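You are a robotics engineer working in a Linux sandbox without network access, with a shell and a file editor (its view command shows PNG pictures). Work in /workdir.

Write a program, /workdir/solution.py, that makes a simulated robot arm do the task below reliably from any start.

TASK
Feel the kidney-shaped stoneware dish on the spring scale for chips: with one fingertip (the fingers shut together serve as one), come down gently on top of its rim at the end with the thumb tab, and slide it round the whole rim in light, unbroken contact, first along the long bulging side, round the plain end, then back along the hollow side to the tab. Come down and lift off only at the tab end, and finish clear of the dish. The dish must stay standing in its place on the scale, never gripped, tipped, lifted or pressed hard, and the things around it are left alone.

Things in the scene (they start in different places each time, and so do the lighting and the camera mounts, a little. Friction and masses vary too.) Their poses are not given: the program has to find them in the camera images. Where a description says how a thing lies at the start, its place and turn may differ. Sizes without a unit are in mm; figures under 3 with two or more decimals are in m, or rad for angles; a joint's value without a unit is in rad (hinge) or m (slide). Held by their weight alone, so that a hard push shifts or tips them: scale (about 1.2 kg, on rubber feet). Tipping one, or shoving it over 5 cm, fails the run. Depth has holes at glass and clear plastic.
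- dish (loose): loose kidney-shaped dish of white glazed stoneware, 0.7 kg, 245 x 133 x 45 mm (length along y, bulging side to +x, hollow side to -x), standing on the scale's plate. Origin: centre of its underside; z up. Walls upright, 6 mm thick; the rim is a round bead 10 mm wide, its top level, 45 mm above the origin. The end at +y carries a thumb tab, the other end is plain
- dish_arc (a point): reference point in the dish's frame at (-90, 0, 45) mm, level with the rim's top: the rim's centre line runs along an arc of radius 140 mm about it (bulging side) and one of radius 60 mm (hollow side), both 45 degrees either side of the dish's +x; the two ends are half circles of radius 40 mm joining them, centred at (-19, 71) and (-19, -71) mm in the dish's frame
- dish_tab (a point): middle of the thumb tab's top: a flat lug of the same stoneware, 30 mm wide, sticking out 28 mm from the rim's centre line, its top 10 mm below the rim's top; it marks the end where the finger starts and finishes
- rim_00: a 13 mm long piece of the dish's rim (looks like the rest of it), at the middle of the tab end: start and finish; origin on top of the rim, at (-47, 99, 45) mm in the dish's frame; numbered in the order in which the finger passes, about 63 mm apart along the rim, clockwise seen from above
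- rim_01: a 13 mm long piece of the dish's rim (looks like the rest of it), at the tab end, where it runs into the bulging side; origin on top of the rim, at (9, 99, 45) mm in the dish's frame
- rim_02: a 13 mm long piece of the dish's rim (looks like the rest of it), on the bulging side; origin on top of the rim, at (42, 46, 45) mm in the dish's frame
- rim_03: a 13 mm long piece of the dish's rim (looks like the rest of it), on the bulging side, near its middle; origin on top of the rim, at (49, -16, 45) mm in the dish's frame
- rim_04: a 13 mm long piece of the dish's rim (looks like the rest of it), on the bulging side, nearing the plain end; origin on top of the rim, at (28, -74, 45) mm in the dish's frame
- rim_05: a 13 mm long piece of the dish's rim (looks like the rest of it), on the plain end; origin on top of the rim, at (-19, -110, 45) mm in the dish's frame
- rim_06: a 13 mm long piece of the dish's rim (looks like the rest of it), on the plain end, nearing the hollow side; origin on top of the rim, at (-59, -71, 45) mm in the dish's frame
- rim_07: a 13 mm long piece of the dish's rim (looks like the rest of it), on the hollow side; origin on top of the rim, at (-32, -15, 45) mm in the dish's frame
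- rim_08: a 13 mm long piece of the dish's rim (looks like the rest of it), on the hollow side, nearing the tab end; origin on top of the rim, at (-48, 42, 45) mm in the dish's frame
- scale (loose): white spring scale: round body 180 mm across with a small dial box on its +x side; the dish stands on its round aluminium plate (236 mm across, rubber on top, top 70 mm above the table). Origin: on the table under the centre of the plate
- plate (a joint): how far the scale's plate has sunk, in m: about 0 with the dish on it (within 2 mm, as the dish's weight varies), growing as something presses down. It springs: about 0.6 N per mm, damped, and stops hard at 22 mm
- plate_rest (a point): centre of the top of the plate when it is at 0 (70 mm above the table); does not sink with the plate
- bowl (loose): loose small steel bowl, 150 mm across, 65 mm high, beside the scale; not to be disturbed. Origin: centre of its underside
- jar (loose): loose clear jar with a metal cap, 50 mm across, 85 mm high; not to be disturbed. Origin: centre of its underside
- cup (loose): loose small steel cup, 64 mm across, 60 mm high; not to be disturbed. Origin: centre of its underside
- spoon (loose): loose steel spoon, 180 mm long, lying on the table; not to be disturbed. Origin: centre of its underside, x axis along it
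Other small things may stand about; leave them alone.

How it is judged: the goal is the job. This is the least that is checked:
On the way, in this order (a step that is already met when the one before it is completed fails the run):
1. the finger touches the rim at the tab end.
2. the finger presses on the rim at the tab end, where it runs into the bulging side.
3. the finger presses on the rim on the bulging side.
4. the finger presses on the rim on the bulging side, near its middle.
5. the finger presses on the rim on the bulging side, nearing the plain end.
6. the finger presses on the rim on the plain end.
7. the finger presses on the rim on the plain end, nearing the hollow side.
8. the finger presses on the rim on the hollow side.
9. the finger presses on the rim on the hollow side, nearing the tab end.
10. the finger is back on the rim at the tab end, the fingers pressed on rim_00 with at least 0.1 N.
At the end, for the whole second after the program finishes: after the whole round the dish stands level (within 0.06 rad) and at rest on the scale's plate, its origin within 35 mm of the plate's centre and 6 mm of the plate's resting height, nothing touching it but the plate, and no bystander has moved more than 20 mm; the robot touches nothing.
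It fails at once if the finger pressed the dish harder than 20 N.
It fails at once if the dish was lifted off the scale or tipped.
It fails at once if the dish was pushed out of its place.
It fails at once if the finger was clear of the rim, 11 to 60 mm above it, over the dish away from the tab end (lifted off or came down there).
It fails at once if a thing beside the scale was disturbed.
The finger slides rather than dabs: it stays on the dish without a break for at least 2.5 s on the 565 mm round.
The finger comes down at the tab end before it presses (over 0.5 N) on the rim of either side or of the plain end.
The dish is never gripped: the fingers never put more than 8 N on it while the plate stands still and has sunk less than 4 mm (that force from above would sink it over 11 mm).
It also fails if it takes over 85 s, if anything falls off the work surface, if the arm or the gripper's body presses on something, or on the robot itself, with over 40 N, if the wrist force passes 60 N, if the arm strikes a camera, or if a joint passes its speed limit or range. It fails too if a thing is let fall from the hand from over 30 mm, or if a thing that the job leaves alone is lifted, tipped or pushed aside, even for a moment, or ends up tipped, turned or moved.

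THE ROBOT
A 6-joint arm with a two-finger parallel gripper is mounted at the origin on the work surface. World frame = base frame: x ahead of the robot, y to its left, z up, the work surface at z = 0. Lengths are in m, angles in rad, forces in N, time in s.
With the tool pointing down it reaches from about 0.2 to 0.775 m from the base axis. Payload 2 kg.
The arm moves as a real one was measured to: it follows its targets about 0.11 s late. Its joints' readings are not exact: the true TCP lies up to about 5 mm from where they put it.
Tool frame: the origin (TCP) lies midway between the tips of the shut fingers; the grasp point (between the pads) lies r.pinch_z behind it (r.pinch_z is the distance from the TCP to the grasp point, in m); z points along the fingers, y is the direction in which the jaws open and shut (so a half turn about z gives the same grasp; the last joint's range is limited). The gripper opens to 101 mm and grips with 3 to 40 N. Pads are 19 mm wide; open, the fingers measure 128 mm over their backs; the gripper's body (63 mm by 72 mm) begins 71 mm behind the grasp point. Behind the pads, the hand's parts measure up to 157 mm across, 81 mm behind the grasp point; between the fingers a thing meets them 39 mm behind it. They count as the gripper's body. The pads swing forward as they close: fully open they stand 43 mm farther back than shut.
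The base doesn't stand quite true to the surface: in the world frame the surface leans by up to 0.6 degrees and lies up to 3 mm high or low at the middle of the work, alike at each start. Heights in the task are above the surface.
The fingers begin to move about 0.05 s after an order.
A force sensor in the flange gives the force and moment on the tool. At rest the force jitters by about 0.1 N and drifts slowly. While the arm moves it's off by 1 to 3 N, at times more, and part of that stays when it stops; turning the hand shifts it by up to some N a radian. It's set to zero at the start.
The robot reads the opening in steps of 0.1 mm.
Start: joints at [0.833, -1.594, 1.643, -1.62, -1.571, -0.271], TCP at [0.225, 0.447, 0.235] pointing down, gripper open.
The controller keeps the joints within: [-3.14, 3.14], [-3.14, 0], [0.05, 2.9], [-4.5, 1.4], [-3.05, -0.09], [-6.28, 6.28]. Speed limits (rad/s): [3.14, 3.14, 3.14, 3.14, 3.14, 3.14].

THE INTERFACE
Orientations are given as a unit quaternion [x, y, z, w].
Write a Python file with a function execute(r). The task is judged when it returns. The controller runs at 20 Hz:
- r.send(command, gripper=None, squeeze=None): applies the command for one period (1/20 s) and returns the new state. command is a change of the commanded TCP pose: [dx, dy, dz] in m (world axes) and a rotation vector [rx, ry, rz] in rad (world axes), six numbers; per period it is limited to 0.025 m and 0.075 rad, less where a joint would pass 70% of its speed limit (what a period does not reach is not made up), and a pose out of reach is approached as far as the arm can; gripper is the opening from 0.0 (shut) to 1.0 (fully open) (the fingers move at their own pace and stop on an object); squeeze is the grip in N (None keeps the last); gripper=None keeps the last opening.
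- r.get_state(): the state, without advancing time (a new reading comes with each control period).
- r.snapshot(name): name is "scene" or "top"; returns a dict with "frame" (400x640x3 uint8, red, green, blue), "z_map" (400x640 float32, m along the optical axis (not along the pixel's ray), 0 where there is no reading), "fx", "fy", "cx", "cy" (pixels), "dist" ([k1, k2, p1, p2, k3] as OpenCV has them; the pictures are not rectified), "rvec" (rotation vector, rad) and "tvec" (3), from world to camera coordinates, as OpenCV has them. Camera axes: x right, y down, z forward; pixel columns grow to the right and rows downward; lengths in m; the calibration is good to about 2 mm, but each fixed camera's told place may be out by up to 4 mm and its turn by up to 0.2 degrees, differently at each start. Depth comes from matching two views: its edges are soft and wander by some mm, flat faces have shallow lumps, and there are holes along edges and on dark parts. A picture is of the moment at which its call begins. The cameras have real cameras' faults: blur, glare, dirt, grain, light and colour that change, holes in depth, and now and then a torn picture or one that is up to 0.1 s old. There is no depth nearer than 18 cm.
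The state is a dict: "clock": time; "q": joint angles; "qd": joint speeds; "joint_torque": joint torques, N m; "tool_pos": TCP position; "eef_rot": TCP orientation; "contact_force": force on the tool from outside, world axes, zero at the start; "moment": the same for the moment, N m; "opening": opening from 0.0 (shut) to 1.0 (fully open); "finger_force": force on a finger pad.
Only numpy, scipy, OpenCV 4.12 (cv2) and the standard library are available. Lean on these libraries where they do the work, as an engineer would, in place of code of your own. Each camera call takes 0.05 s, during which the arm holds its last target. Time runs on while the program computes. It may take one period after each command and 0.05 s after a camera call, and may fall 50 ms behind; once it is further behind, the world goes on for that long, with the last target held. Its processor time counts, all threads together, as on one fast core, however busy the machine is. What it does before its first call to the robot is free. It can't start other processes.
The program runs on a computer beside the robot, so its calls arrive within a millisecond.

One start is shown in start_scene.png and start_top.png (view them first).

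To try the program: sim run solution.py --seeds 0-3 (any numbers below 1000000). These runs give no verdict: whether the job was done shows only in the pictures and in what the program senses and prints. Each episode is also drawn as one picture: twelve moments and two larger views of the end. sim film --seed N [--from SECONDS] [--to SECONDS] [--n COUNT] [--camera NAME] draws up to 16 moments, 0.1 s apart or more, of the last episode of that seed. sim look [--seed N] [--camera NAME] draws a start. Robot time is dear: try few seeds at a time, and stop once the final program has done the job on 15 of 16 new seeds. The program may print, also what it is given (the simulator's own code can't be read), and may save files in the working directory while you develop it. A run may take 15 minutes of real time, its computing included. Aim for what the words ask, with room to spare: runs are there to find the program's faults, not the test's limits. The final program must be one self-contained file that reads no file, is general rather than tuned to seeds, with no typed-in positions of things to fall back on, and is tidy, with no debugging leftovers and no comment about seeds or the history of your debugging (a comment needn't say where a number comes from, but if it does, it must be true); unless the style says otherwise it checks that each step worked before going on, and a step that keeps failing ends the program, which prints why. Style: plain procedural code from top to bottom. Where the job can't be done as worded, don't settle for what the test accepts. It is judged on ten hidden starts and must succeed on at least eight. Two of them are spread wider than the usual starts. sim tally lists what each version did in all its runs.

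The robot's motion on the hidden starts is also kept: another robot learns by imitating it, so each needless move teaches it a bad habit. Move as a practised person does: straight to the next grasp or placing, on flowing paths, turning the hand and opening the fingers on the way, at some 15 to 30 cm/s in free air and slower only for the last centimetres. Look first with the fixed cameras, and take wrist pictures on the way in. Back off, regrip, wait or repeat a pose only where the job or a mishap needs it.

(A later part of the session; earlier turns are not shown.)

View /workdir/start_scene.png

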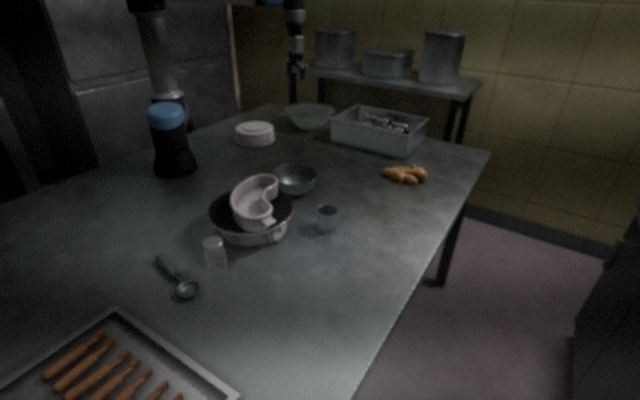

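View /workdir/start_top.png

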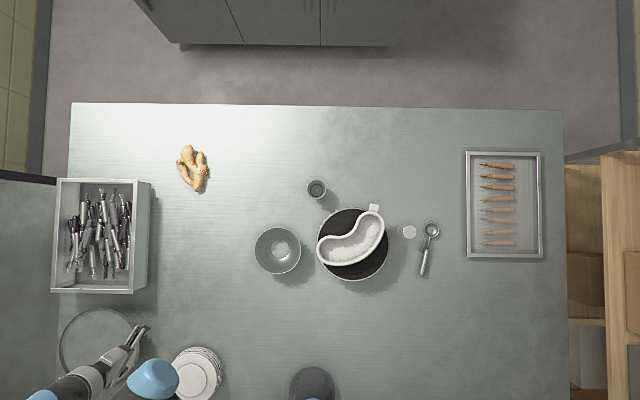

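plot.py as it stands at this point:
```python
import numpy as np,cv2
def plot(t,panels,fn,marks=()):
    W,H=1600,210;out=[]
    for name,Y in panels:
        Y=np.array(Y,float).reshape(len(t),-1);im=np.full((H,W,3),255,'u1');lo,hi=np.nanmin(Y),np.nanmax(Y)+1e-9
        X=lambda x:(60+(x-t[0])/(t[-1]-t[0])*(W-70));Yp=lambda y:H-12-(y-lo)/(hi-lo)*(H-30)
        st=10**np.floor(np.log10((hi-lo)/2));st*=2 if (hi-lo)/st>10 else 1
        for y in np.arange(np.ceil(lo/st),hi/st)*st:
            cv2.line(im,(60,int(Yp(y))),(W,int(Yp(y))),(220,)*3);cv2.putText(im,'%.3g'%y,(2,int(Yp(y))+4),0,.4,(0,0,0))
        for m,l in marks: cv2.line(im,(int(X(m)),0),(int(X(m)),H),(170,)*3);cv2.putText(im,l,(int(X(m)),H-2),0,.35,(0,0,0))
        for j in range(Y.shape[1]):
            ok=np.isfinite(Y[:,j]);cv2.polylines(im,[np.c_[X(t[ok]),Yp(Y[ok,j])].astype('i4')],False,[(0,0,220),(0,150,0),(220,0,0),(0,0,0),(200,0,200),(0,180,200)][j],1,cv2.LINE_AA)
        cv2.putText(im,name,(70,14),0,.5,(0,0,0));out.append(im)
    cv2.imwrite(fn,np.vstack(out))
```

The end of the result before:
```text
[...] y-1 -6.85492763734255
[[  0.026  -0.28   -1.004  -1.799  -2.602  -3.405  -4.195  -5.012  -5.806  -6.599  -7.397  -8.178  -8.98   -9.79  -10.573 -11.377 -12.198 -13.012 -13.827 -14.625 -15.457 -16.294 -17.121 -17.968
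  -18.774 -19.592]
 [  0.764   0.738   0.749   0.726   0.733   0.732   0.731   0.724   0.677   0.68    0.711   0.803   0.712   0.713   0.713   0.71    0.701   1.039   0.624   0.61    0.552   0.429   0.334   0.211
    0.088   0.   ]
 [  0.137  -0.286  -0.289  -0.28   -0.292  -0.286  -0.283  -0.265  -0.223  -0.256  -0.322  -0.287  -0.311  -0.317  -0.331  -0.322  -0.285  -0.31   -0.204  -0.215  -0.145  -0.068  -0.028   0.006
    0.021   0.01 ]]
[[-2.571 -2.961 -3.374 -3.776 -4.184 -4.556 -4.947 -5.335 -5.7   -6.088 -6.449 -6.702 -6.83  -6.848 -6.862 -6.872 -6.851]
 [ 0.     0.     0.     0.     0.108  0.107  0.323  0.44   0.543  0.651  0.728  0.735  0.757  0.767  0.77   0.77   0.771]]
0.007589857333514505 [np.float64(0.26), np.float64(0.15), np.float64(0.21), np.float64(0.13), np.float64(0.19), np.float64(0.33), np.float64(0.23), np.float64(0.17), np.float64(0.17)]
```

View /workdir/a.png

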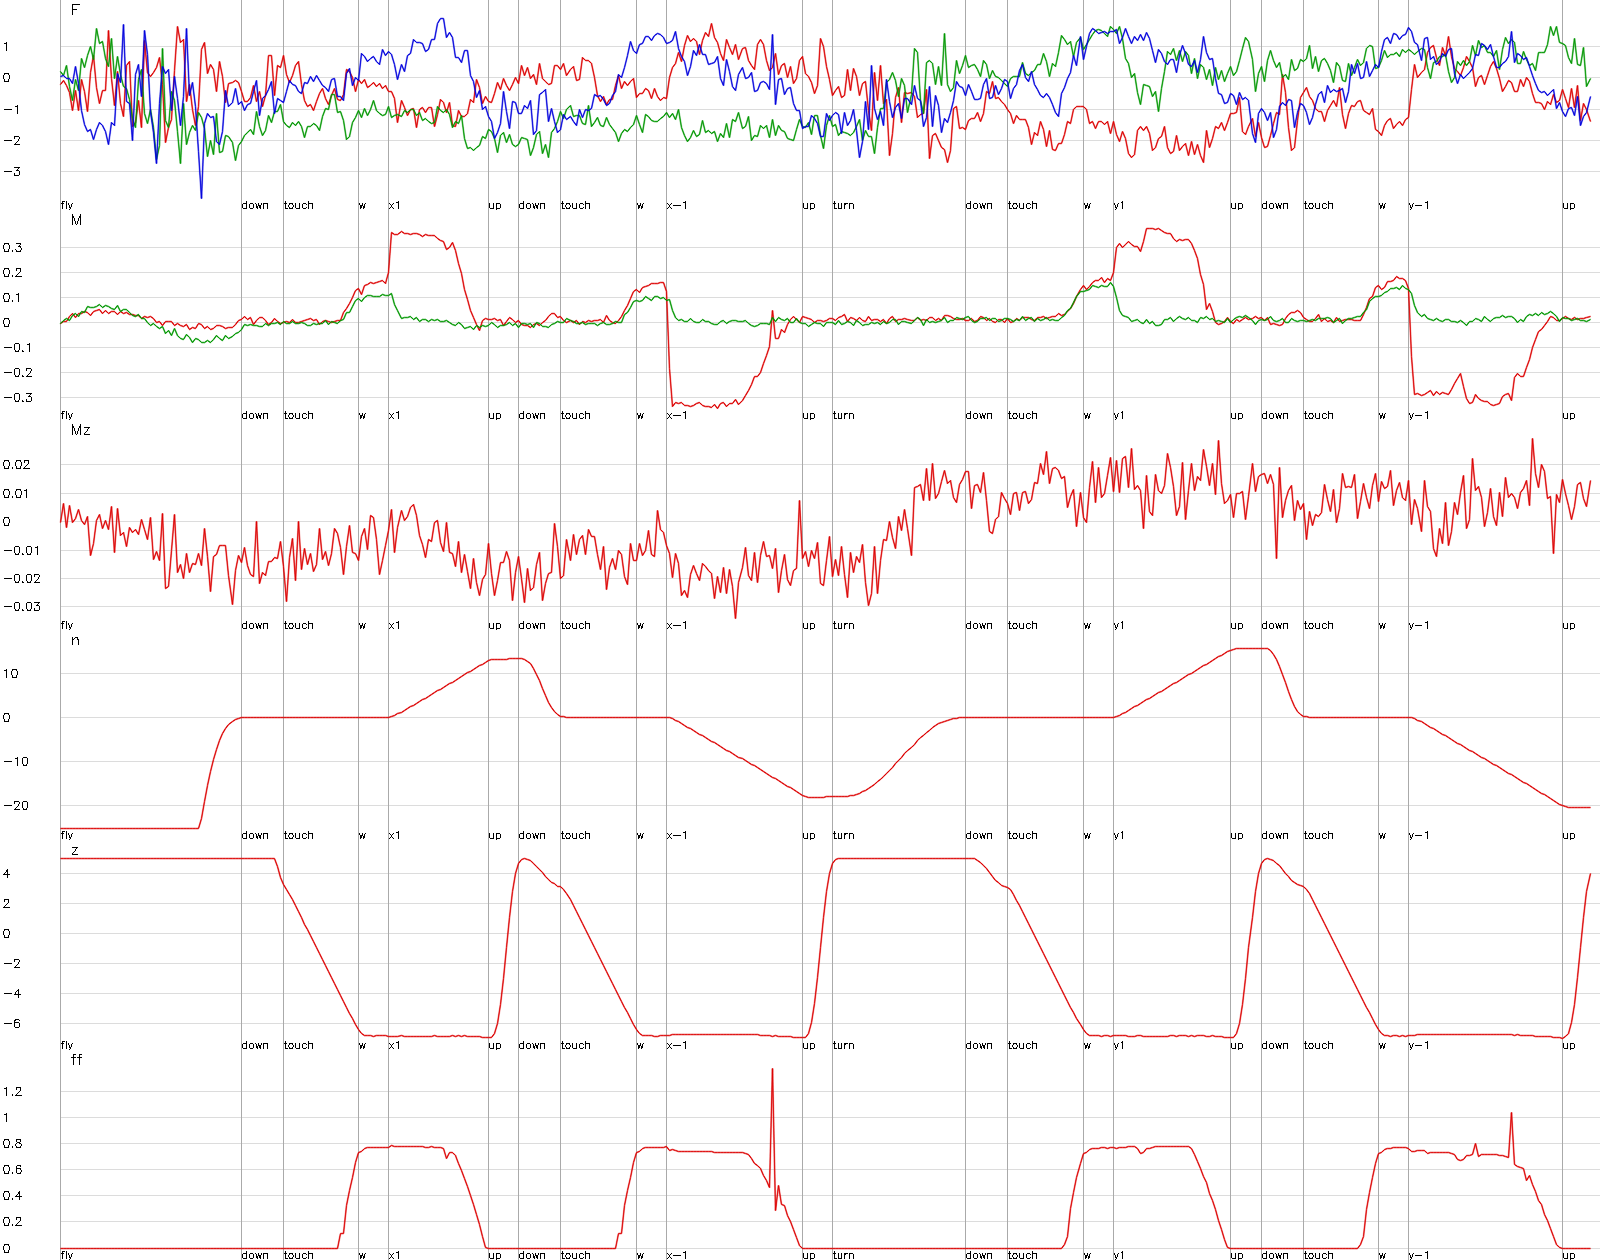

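```bash
cd /workdir; cat > solution.py <<'E'
"""Feel round the rim of the kidney dish with the shut fingertips.

The fixed cameras find the rim in depth. The fingertip lands at the tab end and
follows the rim's known outline, while the pad force sets its height and the
wrist moment steers it back whenever the rim nears an edge of the fingertip.
"""
import cv2
import numpy as np
from scipy.interpolate import BPoly
from scipy.optimize import least_squares
from scipy.spatial.transform import Rotation

DT = 0.05
UP = np.array([0.0, 0.0, 1.0])

# The dish, in its own frame: the rim runs HALF_WIDTH from a quarter-circle spine.
ARC_CENTRE = np.array([-0.090, 0.0])
SPINE_RADIUS = 0.100
HALF_WIDTH = 0.040
TAB_OUTWARD = np.array([-1.0, 1.0]) / np.sqrt(2)
RIM_START = ARC_CENTRE + SPINE_RADIUS * np.ones(2) / np.sqrt(2) + HALF_WIDTH * TAB_OUTWARD
RIM_START_HEADING = np.pi / 4
RIM_ARCS = [  # (radius, turn to the left), in the order of travel
    (HALF_WIDTH, -np.pi / 2),
    (SPINE_RADIUS + HALF_WIDTH, -np.pi / 2),
    (HALF_WIDTH, -np.pi),
    (SPINE_RADIUS - HALF_WIDTH, np.pi / 2),
    (HALF_WIDTH, -np.pi / 2),
]
RIM_LENGTH = sum(radius * abs(turn) for radius, turn in RIM_ARCS)
RIM_HEIGHT = 0.070 + 0.045  # above the table: scale plus dish

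# Looking
REACH = 0.85
CELL = 0.004
RIM_BAND = (0.100, 0.130)  # heights above the table at which a point may be rim
MIN_MATCH = 0.5
MIN_RIM_POINTS = 150
MAX_DISAGREEMENT = 0.018  # between the two cameras

# Moving
FLY_SPEED = 0.28
FLY_ACCEL = 0.45
TOUCH_SPEED = 0.015
SLIDE_SPEED = 0.07
SLIDE_ACCEL = 0.15
FLY_HEIGHT = 0.110  # above the rim
LIFT_HEIGHT = 0.085
TOUCH_RANGE = 0.013  # the rim is felt for this far above and below where it was seen
OVERLAP = 0.012  # the slide starts this far before the tab's middle and ends as far past it

# Feeling
SPRING = 600.0  # the scale, N/m
TOUCH_FORCE = 0.15
PRESS_FORCE = 1.8
MAX_FORCE = 7.0
PRESS_GAIN = 0.08  # share of the force error taken out per period
PRESS_RANGE = 0.004  # most the height may stray from that of the landing
LEVER = 0.30  # about the distance from the wrist sensor to the fingertip
EDGE_SLOPE = 0.22  # sideways over pressing force at which the rim is at the tip's edge
EDGE_STEP = 0.004
EDGE_GAIN = 0.25  # share of the remaining sidestep made per period
MAX_GAP = 0.5  # s without contact after which the rim is lost


def rot2(angle):
    return np.array([[np.cos(angle), -np.sin(angle)], [np.sin(angle), np.cos(angle)]])


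def left_of(heading):
    return np.array([-np.sin(heading), np.cos(heading)])


def rim_distance(xy):
    """Distance of dish-frame points from the rim's centre line, negative inside."""
    x, y = np.moveaxis(xy - ARC_CENTRE, -1, 0)
    angle = np.clip(np.arctan2(y, x), -np.pi / 4, np.pi / 4)
    return np.hypot(x - SPINE_RADIUS * np.cos(angle), y - SPINE_RADIUS * np.sin(angle)) - HALF_WIDTH


def rim_point(pose, table, distance):
    """World point on top of the rim, and the heading there, `distance` on from the tab."""
    xy, heading, remaining = RIM_START, RIM_START_HEADING, distance % RIM_LENGTH
    for radius, turn in RIM_ARCS:
        run = min(remaining, radius * abs(turn))
        bend = np.sign(turn) * radius
        xy = xy + bend * (left_of(heading) - left_of(heading + run / bend))
        heading += run / bend
        remaining -= run
    xy = pose[:2] + rot2(pose[2]) @ xy
    return np.r_[xy, table @ np.r_[xy, 1.0] + RIM_HEIGHT], heading + pose[2]


def look(r, camera):
    """Return the xy of all a camera sees at rim height, and the table (z = a x + b y + c)."""
    shots = [r.snapshot(camera) for _ in range(3)]
    shot = shots[0]
    depth = np.median([s["z_map"] for s in shots], axis=0)
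    rows, cols = np.nonzero(depth)
    lens = np.array([[shot["fx"], 0, shot["cx"]], [0, shot["fy"], shot["cy"]], [0, 0, 1]])
    rays = cv2.undistortPoints(np.c_[cols, rows].astype(float)[:, None], lens, shot["dist"])[:, 0]
    rays = np.c_[rays, np.ones(len(rays))] * depth[rows, cols, None]
    to_camera = cv2.Rodrigues(shot["rvec"])[0]
    rays = rays @ to_camera
    points = rays - shot["tvec"] @ to_camera
    near = (points[:, 0] > 0) & (np.hypot(points[:, 0], points[:, 1]) < REACH)
    points, rays = points[near], rays[near]

    flat = points[np.abs(points[:, 2]) < 0.02][::20]
    table = least_squares(lambda c: flat[:, :2] @ c[:2] + c[2] - flat[:, 2],
                          np.zeros(3), loss="cauchy", f_scale=0.002).x
    height = points[:, 2] - points[:, :2] @ table[:2] - table[2]
    band = (height > RIM_BAND[0]) & (height < RIM_BAND[1])
    # A camera sees the near face of the rim; its centre line lies a little deeper.
    inward = rays[band] / np.linalg.norm(rays[band], axis=1, keepdims=True)
    return (points[band] + 0.004 * inward)[:, :2], table


def match_outline(xy):
    """Search all places and turns for the rim's outline; return the score and (x, y, yaw)."""
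    half = 38
    corner = xy.min(axis=0) - half * CELL
    cells = np.round((xy - corner) / CELL).astype(int)
    grid = np.zeros(cells.max(axis=0) + half + 1, np.float32)
    grid[cells[:, 0], cells[:, 1]] = 1
    patch = np.moveaxis(np.mgrid[-half:half + 1, -half:half + 1], 0, -1) * CELL
    best_score, best_pose = -np.inf, None
    for yaw in np.radians(np.arange(0, 360, 6)):
        outline = np.exp(-0.5 * (rim_distance(patch @ rot2(yaw)) / 0.005) ** 2)
        scores = cv2.matchTemplate(grid, outline.astype(np.float32), cv2.TM_CCOEFF_NORMED)
        _, score, _, (col, row) = cv2.minMaxLoc(scores)
        if score > best_score:
            best_score, best_pose = score, np.r_[corner + (np.array([row, col]) + half) * CELL, yaw]
    return best_score, best_pose


def fit_outline(xy, pose):
    """Refine a dish pose on the points near its rim; None if too little of the rim shows."""
    tab = RIM_START + 0.014 * TAB_OUTWARD
    for _ in range(3):
        local = (xy - pose[:2]) @ rot2(pose[2])
        rim = xy[(np.abs(rim_distance(local)) < 0.014) & (np.linalg.norm(local - tab, axis=1) > 0.026)]
        if len(rim) < MIN_RIM_POINTS:
            return None
        pose = least_squares(lambda p: rim_distance((rim - p[:2]) @ rot2(p[2])),
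                             pose, loss="soft_l1", f_scale=0.004).x
    return pose


def find_dish(r):
    """Return the dish's pose and the table plane, from both cameras where they agree."""
    for _ in range(3):
        xy, table = look(r, "top")
        if len(xy) < MIN_RIM_POINTS:
            continue
        score, pose = match_outline(xy)
        pose = fit_outline(xy, pose)
        if score < MIN_MATCH or pose is None:
            continue
        side_xy, side_table = look(r, "scene")
        side_pose = fit_outline(side_xy, pose)
        if side_pose is not None and np.linalg.norm(side_pose[:2] - pose[:2]) < MAX_DISAGREEMENT:
            pose[:2] = (pose[:2] + side_pose[:2]) / 2
        return pose, (table + side_table) / 2
    raise RuntimeError("the dish was not found in the top camera's pictures")


def paced(length, speed, accel, end_speed=0.0):
    """Distance covered after each period of a move that speeds up, cruises and slows."""
    distance = length * (1 - np.cos(np.linspace(0, np.pi, 500))) / 2
    limit = np.minimum(2 * accel * distance, end_speed ** 2 + 2 * accel * (length - distance))
    speeds = np.minimum(speed, np.sqrt(limit))
    times = np.r_[0, np.cumsum(2 * np.diff(distance) / (speeds[1:] + speeds[:-1]))]
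    return np.interp(np.arange(DT, times[-1] + DT, DT), times, distance)


def pressing_force(state):
    """Force on the shut fingertip; the robot reports it per pad."""
    return 2 * state["finger_force"]


def approach(r, landing, heading):
    """Sweep in high over the dish and curve down to just above the landing point.

    On the way the fingers shut and turn the tip's longer side across the rim.
    Returns the commanded position.
    """
    state = r.get_state()
    target = np.array(state["tool_pos"])
    tool_x = Rotation.from_quat(state["eef_rot"]).apply([1, 0, 0])
    turn = (heading - np.arctan2(tool_x[1], tool_x[0]) + np.pi / 2) % np.pi - np.pi / 2

    overhead = landing + FLY_HEIGHT * UP
    controls = np.array([target, overhead, overhead, landing + TOUCH_RANGE * UP])
    curve = BPoly(controls[:, None], [0, 1])
    knots = np.linspace(0, 1, 500)
    along = np.r_[0, np.cumsum(np.linalg.norm(np.diff(curve(knots), axis=0), axis=1))]
    distances = paced(along[-1], FLY_SPEED, FLY_ACCEL, TOUCH_SPEED)
    turned = turn * np.sin(np.pi / 2 * np.minimum(distances / (0.9 * along[-1]), 1))
    for point, twist in zip(curve(np.interp(distances, along, knots)), np.diff(turned, prepend=0)):
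        state = r.send(np.r_[point - target, 0, 0, twist], gripper=0.0)
        target = point
        if pressing_force(state) > TOUCH_FORCE:
            raise RuntimeError("the fingers met something on the way to the dish")
    if state["opening"] > 0.02:
        raise RuntimeError("the fingers did not shut")
    return target


def touch_down(r, target):
    """Sink until the rim is felt; return the commanded position and the unloaded moment."""
    step = -TOUCH_SPEED * DT * UP
    moments = [r.get_state()["moment"]]
    for _ in range(round((2 * TOUCH_RANGE + PRESS_FORCE / SPRING) / (TOUCH_SPEED * DT))):
        state = r.send(np.r_[step, 0, 0, 0])
        target = target + step
        if pressing_force(state) > TOUCH_FORCE:
            if np.linalg.norm(state["tool_pos"][:2] - target[:2]) > EDGE_STEP:
                raise RuntimeError("the arm did not reach the tab end")
            return target, np.median(moments[-10:], axis=0)
        moments.append(state["moment"])
    raise RuntimeError("the rim was not felt where it was seen")


def slide_round(r, pose, table, target, free_moment):
    """Slide once round the rim, pressing lightly and keeping the rim under the fingertip."""
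    shift = target - rim_point(pose, table, -OVERLAP)[0]  # from the rim as seen to the rim as felt
    lowest, highest = shift[2] - PRESS_RANGE, shift[2] + PRESS_RANGE
    sidestep = np.zeros(2)
    state = r.get_state()
    forces, slopes, gap = [], [0.0, 0.0], 0.0
    for distance in paced(RIM_LENGTH + 2 * OVERLAP, SLIDE_SPEED, SLIDE_ACCEL) - OVERLAP:
        point, heading = rim_point(pose, table, distance)
        before = np.array(state["tool_pos"])
        state = r.send(np.r_[point + shift - target, 0, 0, 0])
        target = point + shift

        forces.append(pressing_force(state))
        force = np.median(forces[-3:])
        gap = gap + DT if force < TOUCH_FORCE else 0.0
        if gap > MAX_GAP:
            raise RuntimeError(f"the rim was lost {1000 * distance:.0f} mm into the round")
        if force > MAX_FORCE:
            raise RuntimeError(f"the finger caught {1000 * distance:.0f} mm into the round")

        # Friction acts along the travel, so a push across it comes from the bead's flank:
        # the rim has reached the edge of the fingertip and lies against that push.
        travel = (state["tool_pos"] - before)[:2]
        moment = state["moment"] - free_moment
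        push = np.array([-moment[1], moment[0]]) / LEVER
        sliding = force > 0.5 and np.linalg.norm(travel) > 0.005 * DT
        slopes.append(push @ left_of(np.arctan2(travel[1], travel[0])) / force if sliding else 0.0)
        slope = np.median(slopes[-3:])
        rise = PRESS_GAIN * (force - PRESS_FORCE) / SPRING
        if abs(slope) > EDGE_SLOPE:
            sidestep = -np.sign(slope) * EDGE_STEP * left_of(heading)
            rise = max(rise, 0.0)  # do not follow the flank down
        shift[:2] += EDGE_GAIN * sidestep
        sidestep *= 1 - EDGE_GAIN
        shift[2] = np.clip(shift[2] + rise, lowest, highest)

    if min(forces) < TOUCH_FORCE:
        raise RuntimeError("the finger went round, but its contact with the rim was broken")
    return min(forces), max(forces)


def lift_off(r):
    for rise in np.diff(paced(LIFT_HEIGHT, FLY_SPEED, FLY_ACCEL), prepend=0):
        r.send(np.r_[rise * UP, 0, 0, 0])


def execute(r):
    try:
        pose, table = find_dish(r)
    except RuntimeError as reason:
        print(f"Not started: {reason}.")
        return

    try:
        landing, heading = rim_point(pose, table, -OVERLAP)
        target = approach(r, landing, heading)
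        target, free_moment = touch_down(r, target)
        least, most = slide_round(r, pose, table, target, free_moment)
    except RuntimeError as reason:
        print(f"Failed: {reason}.")
        lift_off(r)
        return

    lift_off(r)
    if pressing_force(r.get_state()) > TOUCH_FORCE:
        print("Failed: the finger still touches something after lifting off.")
        return
    print(f"Felt round the whole rim in unbroken contact, pressing {least:.1f} to {most:.1f} N.")
E
cat > wrap.txt <<'E'

import pickle
_execute=execute;_find=find_dish;INFO={}
def find_dish(r):
    pose,table=_find(r);INFO['pose']=pose.copy();INFO['table']=table
    INFO['key']=k=int(abs(r.shots[0][1]['tvec'][0])*1e6)
    off=rot2(pose[2])@np.array(OFF.get(k,[0,0]))/1e3
    return pose+np.r_[off,0],table
class Proxy:
    def __init__(s,r):s.r=r;s.log=[];s.shots=[];s.cmd=r.get_state()['tool_pos'].copy()
    def get_state(s):return s.r.get_state()
    def snapshot(s,n):x=s.r.snapshot(n);s.shots.append((n,x));return x
    def send(s,c,**k):x=s.r.send(c,**k);s.cmd=s.cmd+c[:3];s.log.append(dict(x,cmd=s.cmd));return x
class Replay:
    def __init__(s,l):s.l=list(l)
    def snapshot(s,n):return s.l.pop(0)[1]
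def execute(r):
    p=Proxy(r);_execute(p)
    a=fit_outline(look(Replay(p.shots[-3:]),'scene')[0],INFO['pose']);b=fit_outline(look(r,'scene')[0],INFO['pose'])
    print(INFO['key'],'pose',INFO['pose'].round(3),'score %.2f'%match_outline(look(Replay(p.shots),'top')[0])[0])
    if a is not None and b is not None:print('scene-mean',((a-INFO['pose'])*1e3).round(1),'dish moved mm,mrad',((b-a)*1e3).round(1))
    pickle.dump(dict(INFO,log=p.log),open('data/run_%d.pkl'%INFO['key'],'wb'))
E
cat > an.py <<'E'
from solution import *;from plot import *;import pickle,sys
pan=[];N=300
for k in sys.argv[1:]:
    d=pickle.load(open(f'data/run_{k}.pkl','rb'));L=d['log'];g=lambda k:np.array([l[k] for l in L])
    P=g('tool_pos');f=2*g('finger_force');M=g('moment')
    S=np.linspace(0,RIM_LENGTH,600);R=np.array([rim_point(d['pose'],d['table'],s)[0] for s in S])
    lat=rim_distance((P[:,:2]-d['pose'][:2])@rot2(d['pose'][2]));h=P[:,2]-P[:,:2]@d['table'][:2]-d['table'][2]-.115
    c=f>.1;i0=np.argmax(c);M=M-np.median(M[i0-10:i0],0);v=np.diff(P,axis=0,prepend=P[:1])[:,:2];v/=np.linalg.norm(v,axis=1,keepdims=True)+1e-9
    sl=np.where(f>.5,(M[:,1]*v[:,1]+M[:,0]*v[:,1-1])/LEVER/np.maximum(f,.5),np.nan)
    hh=h-h[i0];band=(hh>.005)&(hh<.07)
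    print(k,'t0 %.2f touch t %.2f h %.1f'%(g('clock')[0],g('clock')[i0],h[i0]*1e3),'max dist from tab in band %.0f'%(1e3*np.linalg.norm(P[band,:2]-R[0,:2],axis=1).max()),'mu %.2f'%np.median(np.hypot(M[c,0],M[c,1])/LEVER/f[c]))
    pad=lambda Y:np.vstack([Y,np.full((N,Y.shape[1]),np.nan)])[:N]
    pan+=[(k+' force(r) slope x4(g)',pad(np.c_[f,4*sl])),('lat(r) h(g) mm',pad(np.where(c[:,None],np.c_[lat,h]*1e3,np.nan)))]
plot(np.arange(N)*.05,pan,'a.png')
E
(cat solution.py wrap.txt; echo 'OFF={}') > test.py; sim run test.py --seeds 0-2; python3 an.py 17690 32069 16074
```

View /workdir/a.png

```text
seed 0: ran (15.91 s, 0.26 s of it while the program computed)
  peaks (forces smoothed over 0.04 s; joint_speed as a share of its limit): {'wrist_N': 2.23, 'joint_speed': 0.47}
  printed:
    Felt round the whole rim in unbroken contact, pressing 1.0 to 2.0 N.
    17690 pose [ 0.6   -0.024  1.108] score 0.79
    scene-mean [-0.  -0.4 -2.6] dish moved mm,mrad [-0.3 -0.1  1.3]
seed 1: ran (15.36 s, 0.21 s of it while the program computed)
  peaks (forces smoothed over 0.04 s; joint_speed as a share of its limit): {'wrist_N': 2.39, 'joint_speed': 0.18}
  printed:
    Felt round the whole rim in unbroken contact, pressing 1.4 to 2.0 N.
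    32069 pose [0.561 0.089 6.026] score 0.74
    scene-mean [ 2.6 -3.2 -2.5] dish moved mm,mrad [ 0.2  1.  12.3]
seed 2: ran (16.39 s, 0.24 s of it while the program computed)
  peaks (forces smoothed over 0.04 s; joint_speed as a share of its limit): {'wrist_N': 2.38, 'joint_speed': 0.22}
  printed:
    Felt round the whole rim in unbroken contact, pressing 0.8 to 2.0 N.
    16074 pose [ 0.54  -0.016  3.211] score 0.82
    scene-mean [-2.2  0.2 -0.2] dish moved mm,mrad [ 0.5 -0.1 -4.3]
seed 0 drawn, picture: /workdir/pics/film_11_0.png
seed 1 drawn, picture: /workdir/pics/film_11_1.png
seed 2 drawn, picture: /workdir/pics/film_11_2.png
3 run
17690 t0 0.43 touch t 4.48 h -5.0 max dist from tab in band 12 mu 0.75
32069 t0 0.42 touch t 3.98 h -5.7 max dist from tab in band 14 mu 0.78
16074 t0 0.45 touch t 5.00 h -6.4 max dist from tab in band 15 mu 0.80
```

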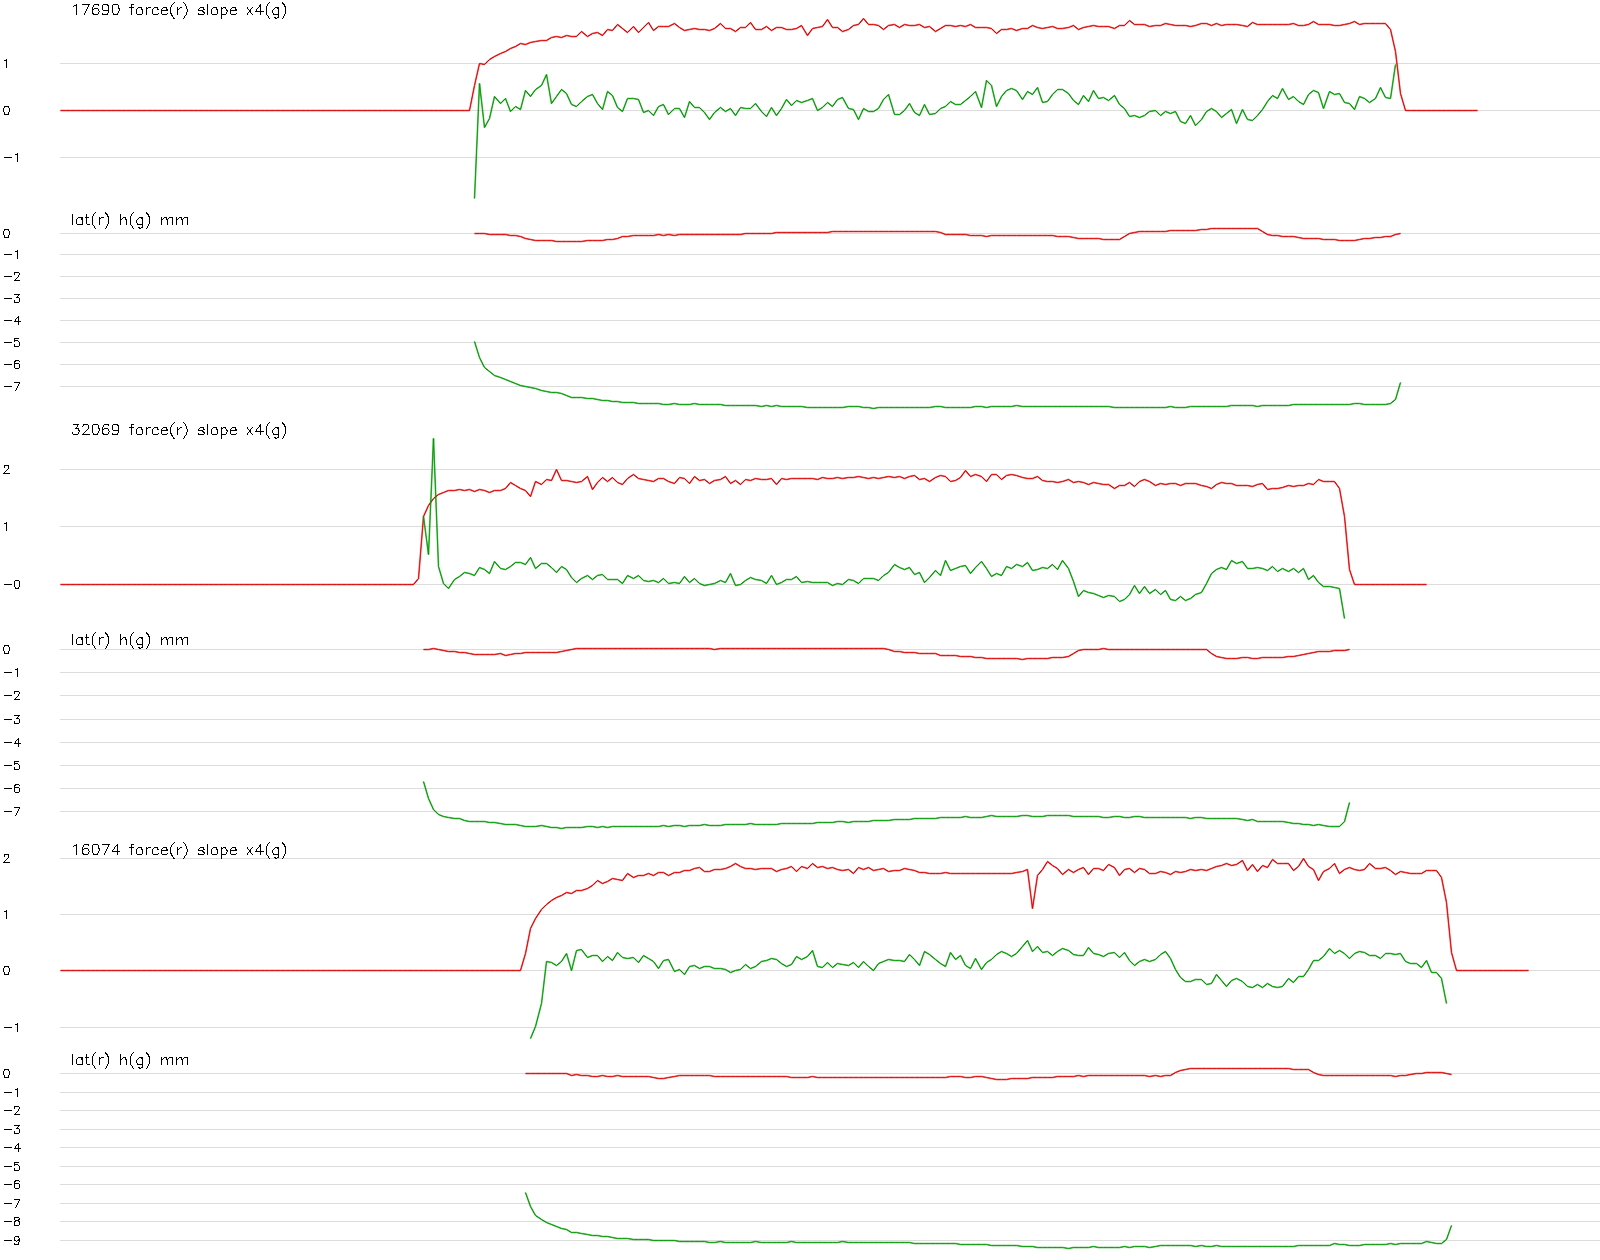

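```bash
cd /workdir; cat > wrap2.txt <<'E'
    for i in range(10): r.send([0,0,.004,0,0,0])
    d=np.array([.225,.447,.24])-r.get_state()['tool_pos'];d[2]=0
    for i in range(40): r.send(np.r_[d/40,0,0,0])
    for i in range(6): r.send(np.zeros(6))
    s=p.shots[0][1];K=np.array([[s['fx'],0,s['cx']],[0,s['fy'],s['cy']],[0,0,1]])
    u,v=cv2.projectPoints(np.r_[INFO['pose'][:2],.11][None],s['rvec'],s['tvec'],K,s['dist'])[0].ravel().astype(int)
    G=lambda l:np.median([x['frame'][v-45:v+45,u-45:u+45].mean(2) for x in l],0).astype('f4')
    A=G([x[1] for x in p.shots[:3]]);B=G([r.snapshot('top') for _ in range(3)])
    cc,W=cv2.findTransformECC(A,B,np.eye(2,3,dtype='f4'),cv2.MOTION_EUCLIDEAN)
    print('top image: moved mm',((W@[45,45,1]-45)*3.1).round(2),'mrad %.1f'%(W[1,0]*1e3),cc)
E
(cat solution.py wrap.txt wrap2.txt; echo 'OFF={32069:[7,7],23213:[-7,-7],3918:[-7,7],16718:[7,-7]}') > test.py; sim run test.py --seeds 1,3,4,5; python3 an.py 32069 23213 3918 16718
```

View /workdir/a.png

View /workdir/pics/film_11_2.png

```text
seed 1: ran (18.21 s, 0.11 s of it while the program computed)
  peaks (forces smoothed over 0.04 s; joint_speed as a share of its limit): {'wrist_N': 2.44, 'joint_speed': 0.18}
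  printed:
    Felt round the whole rim in unbroken contact, pressing 0.8 to 2.1 N.
    32069 pose [0.561 0.089 6.026] score 0.74
    scene-mean [ 2.6 -2.7  4.4] dish moved mm,mrad [-0.1 -0.2  4. ]
    top image: moved mm [-0.03  0.01] mrad 0.1 0.9997804305911622
seed 3: ran (18.79 s, 0.09 s of it while the program computed)
  peaks (forces smoothed over 0.04 s; joint_speed as a share of its limit): {'wrist_N': 2.72, 'joint_speed': 0.42}
  printed:
    Felt round the whole rim in unbroken contact, pressing 1.0 to 2.0 N.
    23213 pose [ 0.524 -0.022  4.204] score 0.83
    scene-mean [-0.7  2.1 -0.9] dish moved mm,mrad [-0.  -0.1  1.4]
    top image: moved mm [-0.03  0.04] mrad 0.3 0.9999162135051091
seed 4: ran (18.67 s, 0.17 s of it while the program computed)
  peaks (forces smoothed over 0.04 s; joint_speed as a share of its limit): {'wrist_N': 2.6, 'joint_speed': 0.36}
  printed:
    Felt round the whole rim in unbroken contact, pressing 1.0 to 1.9 N.
    3918 pose [0.568 0.111 3.939] score 0.78
    scene-mean [-1.1 -0.1 11. ] dish moved mm,mrad [-0.1 -1.3  9.2]
    top image: moved mm [ 0.08 -0.08] mrad -2.3 0.9949608860117017
seed 5: ran (18.42 s, 0.17 s of it while the program computed)
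  peaks (forces smoothed over 0.04 s; joint_speed as a share of its limit): {'wrist_N': 2.39, 'joint_speed': 0.23}
  printed:
    Felt round the whole rim in unbroken contact, pressing 0.5 to 2.2 N.
    16718 pose [0.492 0.189 3.295] score 0.75
    scene-mean [-0.6 -1.6 14.5] dish moved mm,mrad [-0.2  0.5 -8.2]
    top image: moved mm [ 0.02 -0.01] mrad -0.6 0.9998984051924356
seed 1 drawn, picture: /workdir/pics/film_15_1.png
seed 3 drawn, picture: /workdir/pics/film_15_3.png
seed 4 drawn, picture: /workdir/pics/film_15_4.png
seed 5 drawn, picture: /workdir/pics/film_15_5.png
4 run
32069 t0 0.35 touch t 3.90 h -4.9 max dist from tab in band 13 mu 0.78
23213 t0 0.35 touch t 4.50 h -3.5 max dist from tab in band 31 mu 0.77
3918 t0 0.43 touch t 4.38 h -1.9 max dist from tab in band 18 mu 0.77
16718 t0 0.42 touch t 4.12 h -4.2 max dist from tab in band 20 mu 0.84
```

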